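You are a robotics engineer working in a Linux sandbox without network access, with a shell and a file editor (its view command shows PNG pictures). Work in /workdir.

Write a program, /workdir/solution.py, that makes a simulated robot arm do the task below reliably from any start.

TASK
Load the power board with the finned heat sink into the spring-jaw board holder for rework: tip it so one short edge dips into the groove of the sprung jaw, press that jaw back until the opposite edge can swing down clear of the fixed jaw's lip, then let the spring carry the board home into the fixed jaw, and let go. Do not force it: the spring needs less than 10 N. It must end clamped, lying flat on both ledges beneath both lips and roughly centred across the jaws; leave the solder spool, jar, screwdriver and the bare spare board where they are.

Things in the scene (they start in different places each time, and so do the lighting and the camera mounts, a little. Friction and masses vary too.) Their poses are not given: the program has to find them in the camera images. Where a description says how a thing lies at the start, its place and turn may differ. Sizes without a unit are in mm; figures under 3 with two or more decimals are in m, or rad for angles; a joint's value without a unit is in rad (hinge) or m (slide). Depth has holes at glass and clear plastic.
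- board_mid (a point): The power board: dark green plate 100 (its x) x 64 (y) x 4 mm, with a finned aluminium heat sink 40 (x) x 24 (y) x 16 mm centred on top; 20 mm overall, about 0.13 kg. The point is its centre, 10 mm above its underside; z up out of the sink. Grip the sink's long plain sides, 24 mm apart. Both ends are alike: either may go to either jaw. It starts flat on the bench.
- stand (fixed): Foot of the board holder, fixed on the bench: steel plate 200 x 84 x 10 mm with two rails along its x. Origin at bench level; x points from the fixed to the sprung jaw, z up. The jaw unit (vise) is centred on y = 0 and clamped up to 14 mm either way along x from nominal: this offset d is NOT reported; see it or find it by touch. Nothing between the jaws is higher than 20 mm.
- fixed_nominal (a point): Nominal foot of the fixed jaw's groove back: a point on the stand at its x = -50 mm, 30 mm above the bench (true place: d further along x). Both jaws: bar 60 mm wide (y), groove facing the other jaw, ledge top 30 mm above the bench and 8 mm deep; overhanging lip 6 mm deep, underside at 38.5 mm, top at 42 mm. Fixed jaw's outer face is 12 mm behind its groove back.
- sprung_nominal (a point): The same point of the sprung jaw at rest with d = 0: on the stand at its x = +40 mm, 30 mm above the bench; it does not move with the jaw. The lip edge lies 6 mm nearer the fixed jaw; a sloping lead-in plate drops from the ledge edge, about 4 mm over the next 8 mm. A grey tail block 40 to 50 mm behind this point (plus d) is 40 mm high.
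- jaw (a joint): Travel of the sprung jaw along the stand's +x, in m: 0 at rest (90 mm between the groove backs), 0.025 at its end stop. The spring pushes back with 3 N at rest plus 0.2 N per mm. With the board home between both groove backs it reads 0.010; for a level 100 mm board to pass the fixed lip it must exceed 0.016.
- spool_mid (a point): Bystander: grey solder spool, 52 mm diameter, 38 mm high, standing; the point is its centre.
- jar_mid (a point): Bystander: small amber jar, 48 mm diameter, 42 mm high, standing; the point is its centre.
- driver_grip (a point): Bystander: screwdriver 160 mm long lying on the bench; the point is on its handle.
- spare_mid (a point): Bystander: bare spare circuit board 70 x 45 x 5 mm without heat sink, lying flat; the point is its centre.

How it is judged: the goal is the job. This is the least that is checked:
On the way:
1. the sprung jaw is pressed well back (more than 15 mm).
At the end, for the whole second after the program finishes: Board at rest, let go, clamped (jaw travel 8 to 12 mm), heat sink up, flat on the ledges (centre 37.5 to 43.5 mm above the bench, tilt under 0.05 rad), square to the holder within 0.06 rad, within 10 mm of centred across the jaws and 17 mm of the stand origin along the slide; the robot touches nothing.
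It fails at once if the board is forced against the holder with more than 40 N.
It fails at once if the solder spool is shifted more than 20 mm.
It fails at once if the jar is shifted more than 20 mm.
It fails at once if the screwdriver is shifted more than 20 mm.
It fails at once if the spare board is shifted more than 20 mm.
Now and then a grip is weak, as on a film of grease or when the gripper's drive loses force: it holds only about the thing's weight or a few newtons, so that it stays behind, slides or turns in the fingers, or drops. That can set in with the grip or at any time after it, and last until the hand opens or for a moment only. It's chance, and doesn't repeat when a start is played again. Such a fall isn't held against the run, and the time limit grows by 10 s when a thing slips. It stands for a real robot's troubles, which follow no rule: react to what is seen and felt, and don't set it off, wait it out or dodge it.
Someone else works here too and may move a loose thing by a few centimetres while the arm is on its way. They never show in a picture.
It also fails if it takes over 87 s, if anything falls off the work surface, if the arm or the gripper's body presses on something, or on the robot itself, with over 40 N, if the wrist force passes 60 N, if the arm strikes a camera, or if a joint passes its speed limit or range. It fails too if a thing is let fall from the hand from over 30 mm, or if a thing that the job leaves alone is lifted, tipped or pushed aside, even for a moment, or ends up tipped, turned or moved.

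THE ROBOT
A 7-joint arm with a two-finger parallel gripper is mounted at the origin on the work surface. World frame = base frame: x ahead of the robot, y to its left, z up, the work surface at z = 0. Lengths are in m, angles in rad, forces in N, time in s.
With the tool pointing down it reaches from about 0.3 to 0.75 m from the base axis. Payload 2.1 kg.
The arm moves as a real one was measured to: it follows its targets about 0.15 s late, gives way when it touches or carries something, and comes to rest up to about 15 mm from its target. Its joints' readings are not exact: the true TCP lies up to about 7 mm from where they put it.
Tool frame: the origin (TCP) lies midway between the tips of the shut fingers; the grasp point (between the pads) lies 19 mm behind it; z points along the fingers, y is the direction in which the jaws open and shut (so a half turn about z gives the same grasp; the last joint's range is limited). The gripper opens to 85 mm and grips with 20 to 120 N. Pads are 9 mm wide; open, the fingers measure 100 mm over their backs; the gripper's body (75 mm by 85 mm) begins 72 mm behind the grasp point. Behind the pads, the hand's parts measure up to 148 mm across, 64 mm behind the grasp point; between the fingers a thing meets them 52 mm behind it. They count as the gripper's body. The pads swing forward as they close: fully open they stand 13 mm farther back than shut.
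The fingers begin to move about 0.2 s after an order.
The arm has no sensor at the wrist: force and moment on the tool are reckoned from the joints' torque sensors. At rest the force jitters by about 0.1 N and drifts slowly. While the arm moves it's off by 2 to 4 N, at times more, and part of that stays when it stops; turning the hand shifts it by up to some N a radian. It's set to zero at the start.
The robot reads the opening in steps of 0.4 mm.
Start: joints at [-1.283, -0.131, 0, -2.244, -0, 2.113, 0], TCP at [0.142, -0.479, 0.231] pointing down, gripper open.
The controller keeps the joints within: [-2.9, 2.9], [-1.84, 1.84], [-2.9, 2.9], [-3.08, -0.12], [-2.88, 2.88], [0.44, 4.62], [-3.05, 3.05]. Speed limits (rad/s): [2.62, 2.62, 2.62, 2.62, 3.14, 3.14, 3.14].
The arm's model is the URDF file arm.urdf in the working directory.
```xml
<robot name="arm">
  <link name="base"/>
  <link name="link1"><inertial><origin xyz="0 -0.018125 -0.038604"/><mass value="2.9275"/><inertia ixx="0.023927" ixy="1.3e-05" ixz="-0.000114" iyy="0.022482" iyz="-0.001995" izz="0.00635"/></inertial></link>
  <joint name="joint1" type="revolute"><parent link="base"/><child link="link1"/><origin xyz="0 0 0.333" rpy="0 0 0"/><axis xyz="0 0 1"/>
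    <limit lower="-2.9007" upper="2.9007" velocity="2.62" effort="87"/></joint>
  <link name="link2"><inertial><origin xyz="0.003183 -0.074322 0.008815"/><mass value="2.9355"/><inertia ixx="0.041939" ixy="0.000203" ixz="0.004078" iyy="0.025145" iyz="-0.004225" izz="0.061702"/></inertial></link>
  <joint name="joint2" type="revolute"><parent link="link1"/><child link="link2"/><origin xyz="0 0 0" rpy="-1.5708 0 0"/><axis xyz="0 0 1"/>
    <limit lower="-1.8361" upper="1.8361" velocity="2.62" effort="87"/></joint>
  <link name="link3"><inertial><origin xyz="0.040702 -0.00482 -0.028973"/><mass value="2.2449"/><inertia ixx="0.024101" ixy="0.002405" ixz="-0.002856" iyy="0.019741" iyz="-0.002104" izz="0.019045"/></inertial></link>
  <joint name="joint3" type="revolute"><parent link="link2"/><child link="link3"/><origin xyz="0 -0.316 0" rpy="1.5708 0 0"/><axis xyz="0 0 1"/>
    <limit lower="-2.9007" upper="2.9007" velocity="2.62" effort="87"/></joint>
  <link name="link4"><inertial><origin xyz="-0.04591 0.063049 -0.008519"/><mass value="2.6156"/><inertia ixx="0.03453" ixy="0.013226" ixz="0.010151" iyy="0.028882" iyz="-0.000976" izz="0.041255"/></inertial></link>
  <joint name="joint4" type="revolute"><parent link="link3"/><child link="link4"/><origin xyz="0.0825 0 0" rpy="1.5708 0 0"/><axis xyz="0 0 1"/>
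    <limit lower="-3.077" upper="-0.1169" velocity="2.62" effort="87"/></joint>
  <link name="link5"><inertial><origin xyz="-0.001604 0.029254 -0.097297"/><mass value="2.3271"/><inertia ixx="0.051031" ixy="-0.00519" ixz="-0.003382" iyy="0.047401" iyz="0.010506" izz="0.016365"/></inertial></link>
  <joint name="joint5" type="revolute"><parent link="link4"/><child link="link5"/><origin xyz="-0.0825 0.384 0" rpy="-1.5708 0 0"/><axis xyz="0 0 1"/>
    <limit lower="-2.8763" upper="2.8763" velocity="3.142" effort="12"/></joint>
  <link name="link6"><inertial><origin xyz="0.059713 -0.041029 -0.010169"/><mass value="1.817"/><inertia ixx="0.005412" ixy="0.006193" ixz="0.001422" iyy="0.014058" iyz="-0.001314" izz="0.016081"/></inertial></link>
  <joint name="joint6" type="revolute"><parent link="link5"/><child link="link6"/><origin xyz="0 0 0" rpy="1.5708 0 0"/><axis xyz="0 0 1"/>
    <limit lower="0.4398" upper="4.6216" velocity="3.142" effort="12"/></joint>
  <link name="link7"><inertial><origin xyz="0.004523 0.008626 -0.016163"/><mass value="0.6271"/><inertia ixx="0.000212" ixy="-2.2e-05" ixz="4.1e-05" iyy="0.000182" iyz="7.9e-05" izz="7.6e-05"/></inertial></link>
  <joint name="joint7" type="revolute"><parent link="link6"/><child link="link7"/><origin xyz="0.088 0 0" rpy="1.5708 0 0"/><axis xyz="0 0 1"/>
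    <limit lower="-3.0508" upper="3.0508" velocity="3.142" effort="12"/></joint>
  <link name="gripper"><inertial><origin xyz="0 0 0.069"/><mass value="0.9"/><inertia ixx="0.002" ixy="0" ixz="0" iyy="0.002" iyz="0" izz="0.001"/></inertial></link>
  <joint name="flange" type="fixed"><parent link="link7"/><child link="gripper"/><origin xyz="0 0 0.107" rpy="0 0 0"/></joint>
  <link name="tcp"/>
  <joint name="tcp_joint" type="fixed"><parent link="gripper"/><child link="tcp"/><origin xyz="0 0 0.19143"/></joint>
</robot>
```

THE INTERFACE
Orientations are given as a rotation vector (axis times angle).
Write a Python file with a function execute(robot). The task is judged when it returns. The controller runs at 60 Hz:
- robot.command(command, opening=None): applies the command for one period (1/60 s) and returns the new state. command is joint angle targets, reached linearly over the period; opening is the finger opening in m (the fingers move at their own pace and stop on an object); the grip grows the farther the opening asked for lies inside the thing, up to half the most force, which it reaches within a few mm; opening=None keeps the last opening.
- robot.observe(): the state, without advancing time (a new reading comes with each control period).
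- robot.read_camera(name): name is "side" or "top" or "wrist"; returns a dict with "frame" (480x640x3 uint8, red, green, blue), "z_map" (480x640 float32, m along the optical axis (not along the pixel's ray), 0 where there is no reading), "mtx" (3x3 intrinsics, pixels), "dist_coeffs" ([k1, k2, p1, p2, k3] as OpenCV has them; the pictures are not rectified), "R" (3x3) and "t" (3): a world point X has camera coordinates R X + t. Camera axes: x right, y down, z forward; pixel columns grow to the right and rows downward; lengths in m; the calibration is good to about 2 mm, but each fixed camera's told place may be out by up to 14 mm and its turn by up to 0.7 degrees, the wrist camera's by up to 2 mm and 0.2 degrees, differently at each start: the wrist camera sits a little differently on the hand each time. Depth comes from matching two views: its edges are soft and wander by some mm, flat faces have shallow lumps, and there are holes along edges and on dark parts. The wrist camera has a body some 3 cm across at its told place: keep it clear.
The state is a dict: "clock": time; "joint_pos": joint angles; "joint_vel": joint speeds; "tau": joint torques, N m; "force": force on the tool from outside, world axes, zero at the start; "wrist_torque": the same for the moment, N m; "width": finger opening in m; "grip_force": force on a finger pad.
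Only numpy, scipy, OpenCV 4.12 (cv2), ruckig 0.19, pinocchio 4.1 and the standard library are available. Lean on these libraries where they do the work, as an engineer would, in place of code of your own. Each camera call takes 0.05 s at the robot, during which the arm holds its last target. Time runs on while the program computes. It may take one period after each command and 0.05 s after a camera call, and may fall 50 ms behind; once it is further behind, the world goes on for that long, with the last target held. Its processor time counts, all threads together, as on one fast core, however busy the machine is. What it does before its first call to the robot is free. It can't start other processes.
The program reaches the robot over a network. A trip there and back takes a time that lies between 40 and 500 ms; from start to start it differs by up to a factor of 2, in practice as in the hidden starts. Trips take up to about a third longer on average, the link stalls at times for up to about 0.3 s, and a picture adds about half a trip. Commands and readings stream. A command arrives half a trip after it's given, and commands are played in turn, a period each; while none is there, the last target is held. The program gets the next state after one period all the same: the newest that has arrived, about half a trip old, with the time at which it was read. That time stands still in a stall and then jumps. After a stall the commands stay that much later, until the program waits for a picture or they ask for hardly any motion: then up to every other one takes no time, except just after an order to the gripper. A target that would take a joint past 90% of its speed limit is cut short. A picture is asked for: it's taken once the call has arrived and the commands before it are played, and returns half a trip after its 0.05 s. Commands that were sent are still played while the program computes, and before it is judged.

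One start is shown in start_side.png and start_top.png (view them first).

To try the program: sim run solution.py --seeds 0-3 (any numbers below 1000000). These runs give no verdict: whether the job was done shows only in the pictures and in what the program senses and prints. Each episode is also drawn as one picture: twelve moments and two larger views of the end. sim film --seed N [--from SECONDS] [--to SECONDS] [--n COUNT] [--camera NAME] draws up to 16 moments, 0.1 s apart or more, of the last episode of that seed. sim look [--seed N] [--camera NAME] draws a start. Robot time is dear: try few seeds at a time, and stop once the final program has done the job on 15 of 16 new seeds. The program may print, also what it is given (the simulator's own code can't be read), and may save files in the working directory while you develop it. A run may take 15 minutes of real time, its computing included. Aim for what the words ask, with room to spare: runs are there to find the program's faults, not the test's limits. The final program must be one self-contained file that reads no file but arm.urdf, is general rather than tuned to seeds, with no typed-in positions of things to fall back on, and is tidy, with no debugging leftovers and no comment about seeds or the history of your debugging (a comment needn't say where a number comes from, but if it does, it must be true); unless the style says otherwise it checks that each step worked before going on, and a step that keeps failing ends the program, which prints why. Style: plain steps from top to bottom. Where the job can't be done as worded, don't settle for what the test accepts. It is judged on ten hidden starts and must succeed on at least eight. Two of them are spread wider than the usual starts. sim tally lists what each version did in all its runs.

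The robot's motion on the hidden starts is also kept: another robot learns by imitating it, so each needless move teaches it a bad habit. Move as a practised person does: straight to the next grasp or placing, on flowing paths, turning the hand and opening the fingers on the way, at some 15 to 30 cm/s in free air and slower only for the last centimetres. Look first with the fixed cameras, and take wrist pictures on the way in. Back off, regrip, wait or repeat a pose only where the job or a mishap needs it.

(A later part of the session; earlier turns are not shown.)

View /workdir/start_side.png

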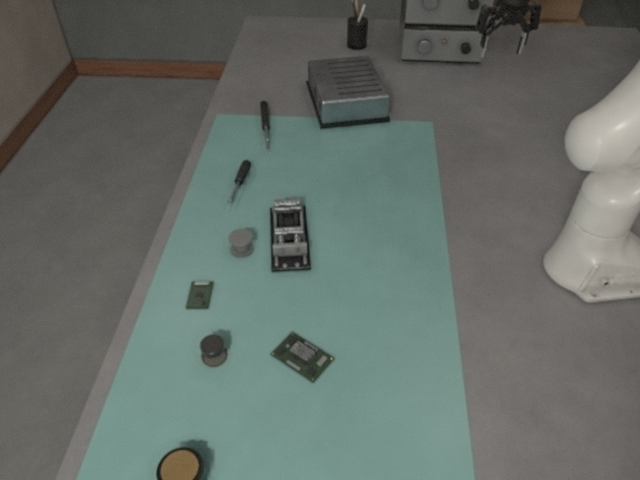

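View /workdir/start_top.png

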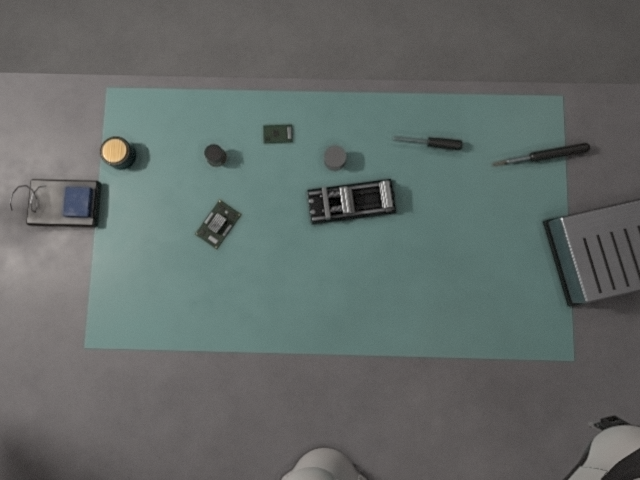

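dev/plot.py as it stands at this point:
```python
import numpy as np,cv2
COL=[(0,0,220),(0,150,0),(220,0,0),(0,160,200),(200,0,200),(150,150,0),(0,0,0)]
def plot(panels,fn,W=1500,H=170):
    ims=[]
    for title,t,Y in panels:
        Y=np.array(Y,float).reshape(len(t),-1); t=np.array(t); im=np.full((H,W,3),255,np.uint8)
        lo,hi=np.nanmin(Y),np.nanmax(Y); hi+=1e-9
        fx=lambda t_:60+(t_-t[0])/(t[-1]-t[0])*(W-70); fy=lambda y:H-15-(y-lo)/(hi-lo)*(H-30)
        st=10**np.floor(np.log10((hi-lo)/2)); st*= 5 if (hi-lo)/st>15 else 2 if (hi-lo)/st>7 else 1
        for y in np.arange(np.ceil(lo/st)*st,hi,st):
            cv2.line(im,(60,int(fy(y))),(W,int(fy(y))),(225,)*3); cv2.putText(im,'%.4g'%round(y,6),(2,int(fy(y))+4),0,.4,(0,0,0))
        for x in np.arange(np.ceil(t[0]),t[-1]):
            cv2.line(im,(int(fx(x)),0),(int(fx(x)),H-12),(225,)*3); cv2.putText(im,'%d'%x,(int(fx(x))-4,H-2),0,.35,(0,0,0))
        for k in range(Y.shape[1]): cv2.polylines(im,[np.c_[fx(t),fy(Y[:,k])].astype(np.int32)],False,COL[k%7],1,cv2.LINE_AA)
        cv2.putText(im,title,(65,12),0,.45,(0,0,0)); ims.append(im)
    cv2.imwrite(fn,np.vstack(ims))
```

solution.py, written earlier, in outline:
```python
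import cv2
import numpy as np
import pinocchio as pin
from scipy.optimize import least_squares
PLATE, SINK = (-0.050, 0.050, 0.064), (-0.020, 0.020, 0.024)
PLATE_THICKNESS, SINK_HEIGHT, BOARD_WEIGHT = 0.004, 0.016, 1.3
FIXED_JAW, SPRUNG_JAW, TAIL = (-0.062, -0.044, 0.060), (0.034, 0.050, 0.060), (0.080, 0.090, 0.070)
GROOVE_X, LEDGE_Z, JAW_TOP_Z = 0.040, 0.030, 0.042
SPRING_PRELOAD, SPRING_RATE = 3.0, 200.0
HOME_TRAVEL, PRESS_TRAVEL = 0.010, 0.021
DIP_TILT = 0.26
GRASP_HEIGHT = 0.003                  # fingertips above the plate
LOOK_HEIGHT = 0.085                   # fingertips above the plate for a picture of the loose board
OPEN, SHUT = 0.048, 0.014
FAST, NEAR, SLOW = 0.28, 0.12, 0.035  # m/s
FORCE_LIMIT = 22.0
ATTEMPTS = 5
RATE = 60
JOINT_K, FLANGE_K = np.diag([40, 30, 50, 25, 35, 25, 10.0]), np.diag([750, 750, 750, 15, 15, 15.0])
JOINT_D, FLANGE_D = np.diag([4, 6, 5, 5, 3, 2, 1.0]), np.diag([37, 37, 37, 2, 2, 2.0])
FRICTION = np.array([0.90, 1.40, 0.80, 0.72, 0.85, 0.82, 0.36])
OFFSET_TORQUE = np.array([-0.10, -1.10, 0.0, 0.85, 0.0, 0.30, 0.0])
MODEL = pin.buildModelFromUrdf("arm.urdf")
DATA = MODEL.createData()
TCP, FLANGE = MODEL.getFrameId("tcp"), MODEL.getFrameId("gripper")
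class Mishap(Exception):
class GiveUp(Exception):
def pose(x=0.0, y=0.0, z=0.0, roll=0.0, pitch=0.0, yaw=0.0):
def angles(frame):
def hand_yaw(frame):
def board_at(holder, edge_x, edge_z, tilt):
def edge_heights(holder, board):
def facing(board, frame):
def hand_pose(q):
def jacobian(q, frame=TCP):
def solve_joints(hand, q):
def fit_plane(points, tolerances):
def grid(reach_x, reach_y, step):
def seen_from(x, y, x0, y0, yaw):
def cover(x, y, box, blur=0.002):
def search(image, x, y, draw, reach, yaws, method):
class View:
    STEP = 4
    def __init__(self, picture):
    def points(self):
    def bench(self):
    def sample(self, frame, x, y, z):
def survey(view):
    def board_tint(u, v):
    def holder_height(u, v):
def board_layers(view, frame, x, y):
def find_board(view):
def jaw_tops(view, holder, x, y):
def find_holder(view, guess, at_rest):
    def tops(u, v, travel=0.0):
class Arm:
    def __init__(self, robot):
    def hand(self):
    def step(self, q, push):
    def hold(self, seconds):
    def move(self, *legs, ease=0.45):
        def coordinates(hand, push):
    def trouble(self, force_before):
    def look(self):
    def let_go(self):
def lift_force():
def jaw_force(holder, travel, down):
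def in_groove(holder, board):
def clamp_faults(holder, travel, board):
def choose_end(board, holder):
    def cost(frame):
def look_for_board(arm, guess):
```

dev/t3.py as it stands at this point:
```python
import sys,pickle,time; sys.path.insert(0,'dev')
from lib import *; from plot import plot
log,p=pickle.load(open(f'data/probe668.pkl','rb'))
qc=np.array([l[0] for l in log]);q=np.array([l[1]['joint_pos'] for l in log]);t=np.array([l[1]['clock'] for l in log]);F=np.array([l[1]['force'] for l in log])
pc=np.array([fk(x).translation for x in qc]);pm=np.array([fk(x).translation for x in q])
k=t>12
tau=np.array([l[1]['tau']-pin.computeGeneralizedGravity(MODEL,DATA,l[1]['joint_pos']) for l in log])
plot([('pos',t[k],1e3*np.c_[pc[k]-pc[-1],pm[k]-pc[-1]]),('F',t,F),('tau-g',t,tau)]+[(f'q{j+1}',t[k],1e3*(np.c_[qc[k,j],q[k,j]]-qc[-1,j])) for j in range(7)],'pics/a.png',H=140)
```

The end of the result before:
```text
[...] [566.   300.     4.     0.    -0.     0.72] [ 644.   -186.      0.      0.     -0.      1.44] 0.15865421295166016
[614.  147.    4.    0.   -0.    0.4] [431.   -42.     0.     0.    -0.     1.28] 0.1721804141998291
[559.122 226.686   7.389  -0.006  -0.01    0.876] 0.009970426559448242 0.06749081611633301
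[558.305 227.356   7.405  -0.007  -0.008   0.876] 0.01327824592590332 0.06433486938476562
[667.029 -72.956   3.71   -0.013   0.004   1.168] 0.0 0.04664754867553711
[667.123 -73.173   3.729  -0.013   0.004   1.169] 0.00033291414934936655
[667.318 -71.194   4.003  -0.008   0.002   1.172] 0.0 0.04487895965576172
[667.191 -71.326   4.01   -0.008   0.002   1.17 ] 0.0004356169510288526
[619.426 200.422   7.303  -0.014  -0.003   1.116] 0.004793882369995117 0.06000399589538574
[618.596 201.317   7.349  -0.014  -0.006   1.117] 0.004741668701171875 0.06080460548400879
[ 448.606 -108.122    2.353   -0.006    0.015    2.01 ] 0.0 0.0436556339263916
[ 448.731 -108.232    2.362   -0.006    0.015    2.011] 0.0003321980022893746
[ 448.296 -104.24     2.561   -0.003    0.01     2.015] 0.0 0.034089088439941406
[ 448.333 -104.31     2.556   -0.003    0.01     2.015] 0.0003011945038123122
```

```bash
cd /workdir; cat > dev/wrap.py <<'E'
import pickle
np.set_printoptions(precision=3,suppress=True,linewidth=170)
def S(T): return 'None' if T is None else ' '.join('%.1f'%v for v in T.translation*1e3)+' | '+' '.join('%.3f'%v for v in angles(T))
LOG=[];PICS=[]
_execute=execute;_step=Arm.step;_lih=look_in_hand;_look=Arm.look;_cf=clamp_faults;_lfb=look_for_board
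def step(self,q,push):
    _step(self,q,push);LOG.append((q.copy(),np.array(push),self.state,self.opening))
Arm.step=step
def look(self):
    w=self.hand();v=_look(self);e=w.inverse()*self.hand()
    print('  %.1f look: track err %s  F %s w %.1f g %.0f'%(self.state['clock'],S(e),np.round(self.state['force'],1),self.state['width']*1e3,self.state['grip_force']));return v
Arm.look=look
def look_in_hand(arm,holder,at_rest):
    r=_lih(arm,holder,at_rest);h,tr,b,g=r
    print('     holder shift',S(holder.inverse()*h),' travel %.1f'%(tr*1e3),' edge',np.round(np.array(edge_heights(h,b))*1e3,1),'\n     board',S(h.inverse()*b),' grip',S(g));return r
def clamp_faults(h,tr,b):
    print('     FINAL',S(h.inverse()*facing(b,h)),np.round(np.array(edge_heights(h,facing(b,h)))*1e3,1));return _cf(h,tr,b)
def look_for_board(arm,guess):
    r=_lfb(arm,guess);print('     board vs guess',S(guess.inverse()*r[1]));return r
class Proxy:
    def __init__(s,r): s.r=r;s.cut=None
    def observe(s): return s.r.observe()
    def command(s,q,o=None): return s.r.command(q,FAULT(s,o) if 'FAULT' in globals() else o)
    def read_camera(s,n):
        c=s.r.read_camera(n);PICS.append((c,s.r.observe()));return c
def execute(robot):
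    try: _execute(Proxy(robot))
    finally:
        k=int(abs(PICS[0][0]['t'][0])*1e7)%100000;print('key',k)
        pickle.dump((LOG,PICS),open(f'/workdir/data/run{k}.pkl','wb'))
E
cat > dev/go.sh <<'E'
cd /workdir; cat solution.py dev/wrap.py $2 > dev/logged.py; sim run dev/logged.py --seeds $1
E
bash dev/go.sh 0-1
```

```text
seed 0: ran (18.41 s, 0.62 s of it while the program computed)
  peaks (forces smoothed over 0.04 s; joint_speed as a share of its limit): {'wrist_N': 7.73, 'joint_speed': 0.35}
  printed:
      4.7 look: track err 3.6 -0.2 -3.7 | 0.002 0.003 -0.005  F [ 4.1 -4.5 -1.3] w 48.1 g 0
         board vs guess -3.8 6.4 3.4 | -0.009 -0.009 0.074
      9.3 look: track err 0.5 -1.5 -1.1 | 0.003 -0.005 0.004  F [ 3.1 -3.1 -2. ] w 20.6 g 62
         holder shift -3.4 0.4 4.0 | -0.010 0.003 0.052  travel 0.0  edge [26.8 80.7 93.1] 
         board -22.3 -3.6 90.9 | 0.013 0.125 -0.045  grip -4.6 -2.1 -2.9 | -0.000 0.003 0.003
      11.9 look: track err -0.2 -0.5 1.3 | -0.003 0.002 -0.001  F [ 0.5 -9.2 -1.6] w 20.6 g 62
         holder shift 2.8 -0.9 0.2 | 0.004 -0.003 0.000  travel 22.0  edge [60.7 30.  56.8] 
         board 13.6 2.0 47.2 | -0.008 0.272 -0.003  grip -1.2 -0.5 -2.6 | -0.001 0.010 0.003
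    jaw pressed back 22.0 mm
      14.6 look: track err -1.7 1.9 0.5 | 0.006 0.004 -0.001  F [ 1.4 -2.2  3.5] w 20.6 g 63
         holder shift -2.9 0.8 -0.6 | -0.008 0.003 -0.002  travel 10.4  edge [51.2 30.7 30.6] 
         board 1.1 0.7 34.6 | 0.012 -0.001 0.009  grip -1.2 -0.7 -2.6 | -0.003 0.018 0.011
      16.8 look: track err -0.1 2.3 4.9 | 0.003 0.001 -0.001  F [ 3.8 -1.4 -1.3] w 48.1 g 0
         board vs guess -0.8 -0.6 0.4 | 0.001 -0.003 -0.007
         FINAL 1.1 1.2 34.8 | 0.012 -0.004 0.005 [51.1 31.  30.6]
    done: board clamped, jaw travel 10.1 mm
    key 80950
seed 1: ran (23.37 s, 0.71 s of it while the program computed)
  peaks (forces smoothed over 0.04 s; joint_speed as a share of its limit): {'wrist_N': 7.66, 'joint_speed': 0.44}
  printed:
      4.8 look: track err 3.2 -1.3 -3.5 | 0.002 0.002 -0.004  F [-3.5 -0.5 -0.3] w 48.1 g 0
         board vs guess 4.1 -13.3 3.2 | -0.015 -0.005 0.075
    7.2 s: no firm grip on the sink (21 mm, 63 N)
      9.0 look: track err -1.6 1.5 5.3 | 0.002 0.003 -0.001  F [-3.3 -0.1  0.6] w 48.1 g 0
         board vs guess -0.3 -2.0 -0.1 | 0.003 0.002 0.003
      13.9 look: track err -1.0 3.6 2.1 | -0.002 0.003 0.005  F [ 1.2  2.2 -1.2] w 20.6 g 62
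         holder shift -11.9 -6.0 2.5 | -0.003 0.013 0.017  travel 0.0  edge [37.1 85.6 97.3] 
         board -12.1 12.0 95.4 | 0.001 0.117 -0.009  grip -1.1 2.4 -2.8 | -0.002 -0.002 0.003
      16.7 look: track err 0.9 -1.1 1.1 | -0.002 0.000 -0.002  F [ 3.3 -4.4  1.4] w 20.6 g 62
         holder shift 3.5 -1.7 -0.3 | 0.003 -0.006 -0.000  travel 20.1  edge [58.7 30.  57.5] 
         board 11.7 -0.3 47.6 | -0.006 0.279 -0.003  grip 0.0 1.4 -2.7 | -0.003 0.010 0.002
    jaw pressed back 20.1 mm
      19.4 look: track err -2.5 0.7 0.6 | 0.000 0.003 -0.003  F [ 0.3 -2.1  1.9] w 20.6 g 63
         holder shift -3.6 1.6 -0.3 | -0.006 0.006 -0.006  travel 10.0  edge [51.  30.4 30.2] 
         board 1.0 -1.1 34.3 | 0.006 -0.002 0.012  grip 0.1 1.4 -2.7 | -0.003 0.022 0.012
      21.8 look: track err 1.4 1.2 6.5 | -0.001 0.001 -0.001  F [0.9 1.2 0.8] w 48.1 g 0
         board vs guess -2.2 0.7 0.5 | 0.005 0.001 -0.009
         FINAL 0.5 -1.1 34.6 | 0.009 -0.003 0.009 [50.5 30.8 30.4]
    done: board clamped, jaw travel 9.9 mm
    key 61691
seed 0 drawn, picture: /workdir/pics/film_13_0.png
seed 1 drawn, picture: /workdir/pics/film_13_1.png
2 run
```

View /workdir/pics/film_13_0.png

```bash
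cd /workdir; cat > dev/show.py <<'E'
import sys,pickle; sys.path.insert(0,'.');sys.path.insert(0,'dev')
from solution import *; from plot import plot
LOG,PICS=pickle.load(open(f'data/run{sys.argv[1]}.pkl','rb'))
ims=[]
for c,s in PICS[1:]:
    im=c['frame'][...,::-1].copy();v=View(c);b=find_board(v)
    if b is not None:
        for box,z in ((PLATE,0),(SINK,SINK_HEIGHT)):
            P=np.array([b.act(np.array([x,y*box[2]/2,z])) for x,y in ((box[0],-1),(box[0],1),(box[1],1),(box[1],-1))])
            uv=cv2.projectPoints(P,cv2.Rodrigues(c['R'])[0],c['t'],c['mtx'],np.array(c['dist_coeffs']))[0]
            cv2.polylines(im,[(uv*16).astype(np.int32)],True,(0,0,255),1,cv2.LINE_AA,4)
    cv2.putText(im,'%.1f'%s['clock'],(5,20),0,.6,(0,0,255));ims.append(im)
    print((hand_pose(s['joint_pos']).inverse()*v.camera).translation*1e3, np.abs(s['joint_vel']).max())
ims=ims[:9]
while len(ims)%3: ims.append(ims[0]*0)
cv2.imwrite('pics/w.png',np.vstack([np.hstack(ims[i:i+3]) for i in range(0,len(ims),3)]))
t=np.array([l[2]['clock'] for l in LOG]);t0=float(sys.argv[2]) if len(sys.argv)>2 else 0;k=t>t0
pd=np.array([hand_pose(l[0]).translation for l in LOG]);pm=np.array([hand_pose(l[2]['joint_pos']).translation for l in LOG])
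F=np.array([l[2]['force'] for l in LOG]);tt=np.arange(len(t))/60
sp=np.r_[0,np.linalg.norm(np.diff(pd,axis=0),axis=1)*60];v=np.array([np.linalg.norm(jacobian(l[2]['joint_pos'])[:3]@l[2]['joint_vel']) for l in LOG])
plot([('speed',t[k],v[k])]+[(n,t[k],1e3*np.c_[pd[k,i],pm[k,i]]) for i,n in enumerate('xyz')]+[('F',t[k],F[k]),('w,g',t[k],np.array([[l[2]['width']*1e3,l[2]['grip_force']] for l in LOG])[k])],'pics/a.png')
E
python3 dev/show.py 80950
```

View /workdir/pics/w.png

View /workdir/pics/a.png

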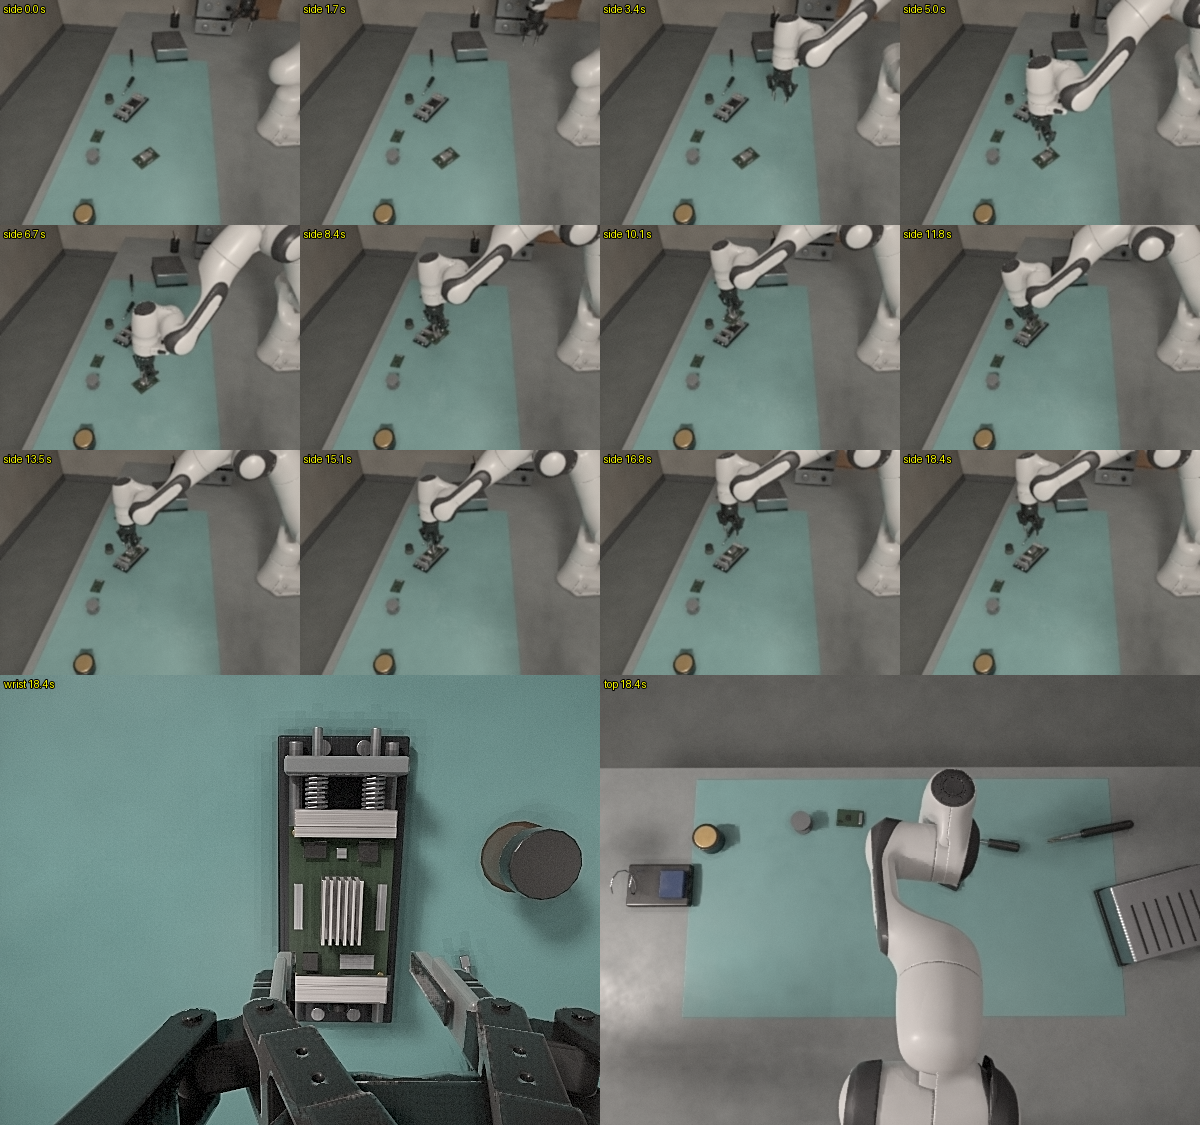

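```text
[ 66.29043807  22.062338   170.84671416] 0.0020511079747482772
[ 63.02017611  19.82308419 170.29802683] 0.004721421687092106
[ 65.98511359  21.40300128 170.74621312] 0.0030371455208891658
[ 65.98168929  21.39576247 170.74810657] 0.003173358901954224
[ 66.05492065  21.14414604 171.17134794] 0.00191002508881302
```

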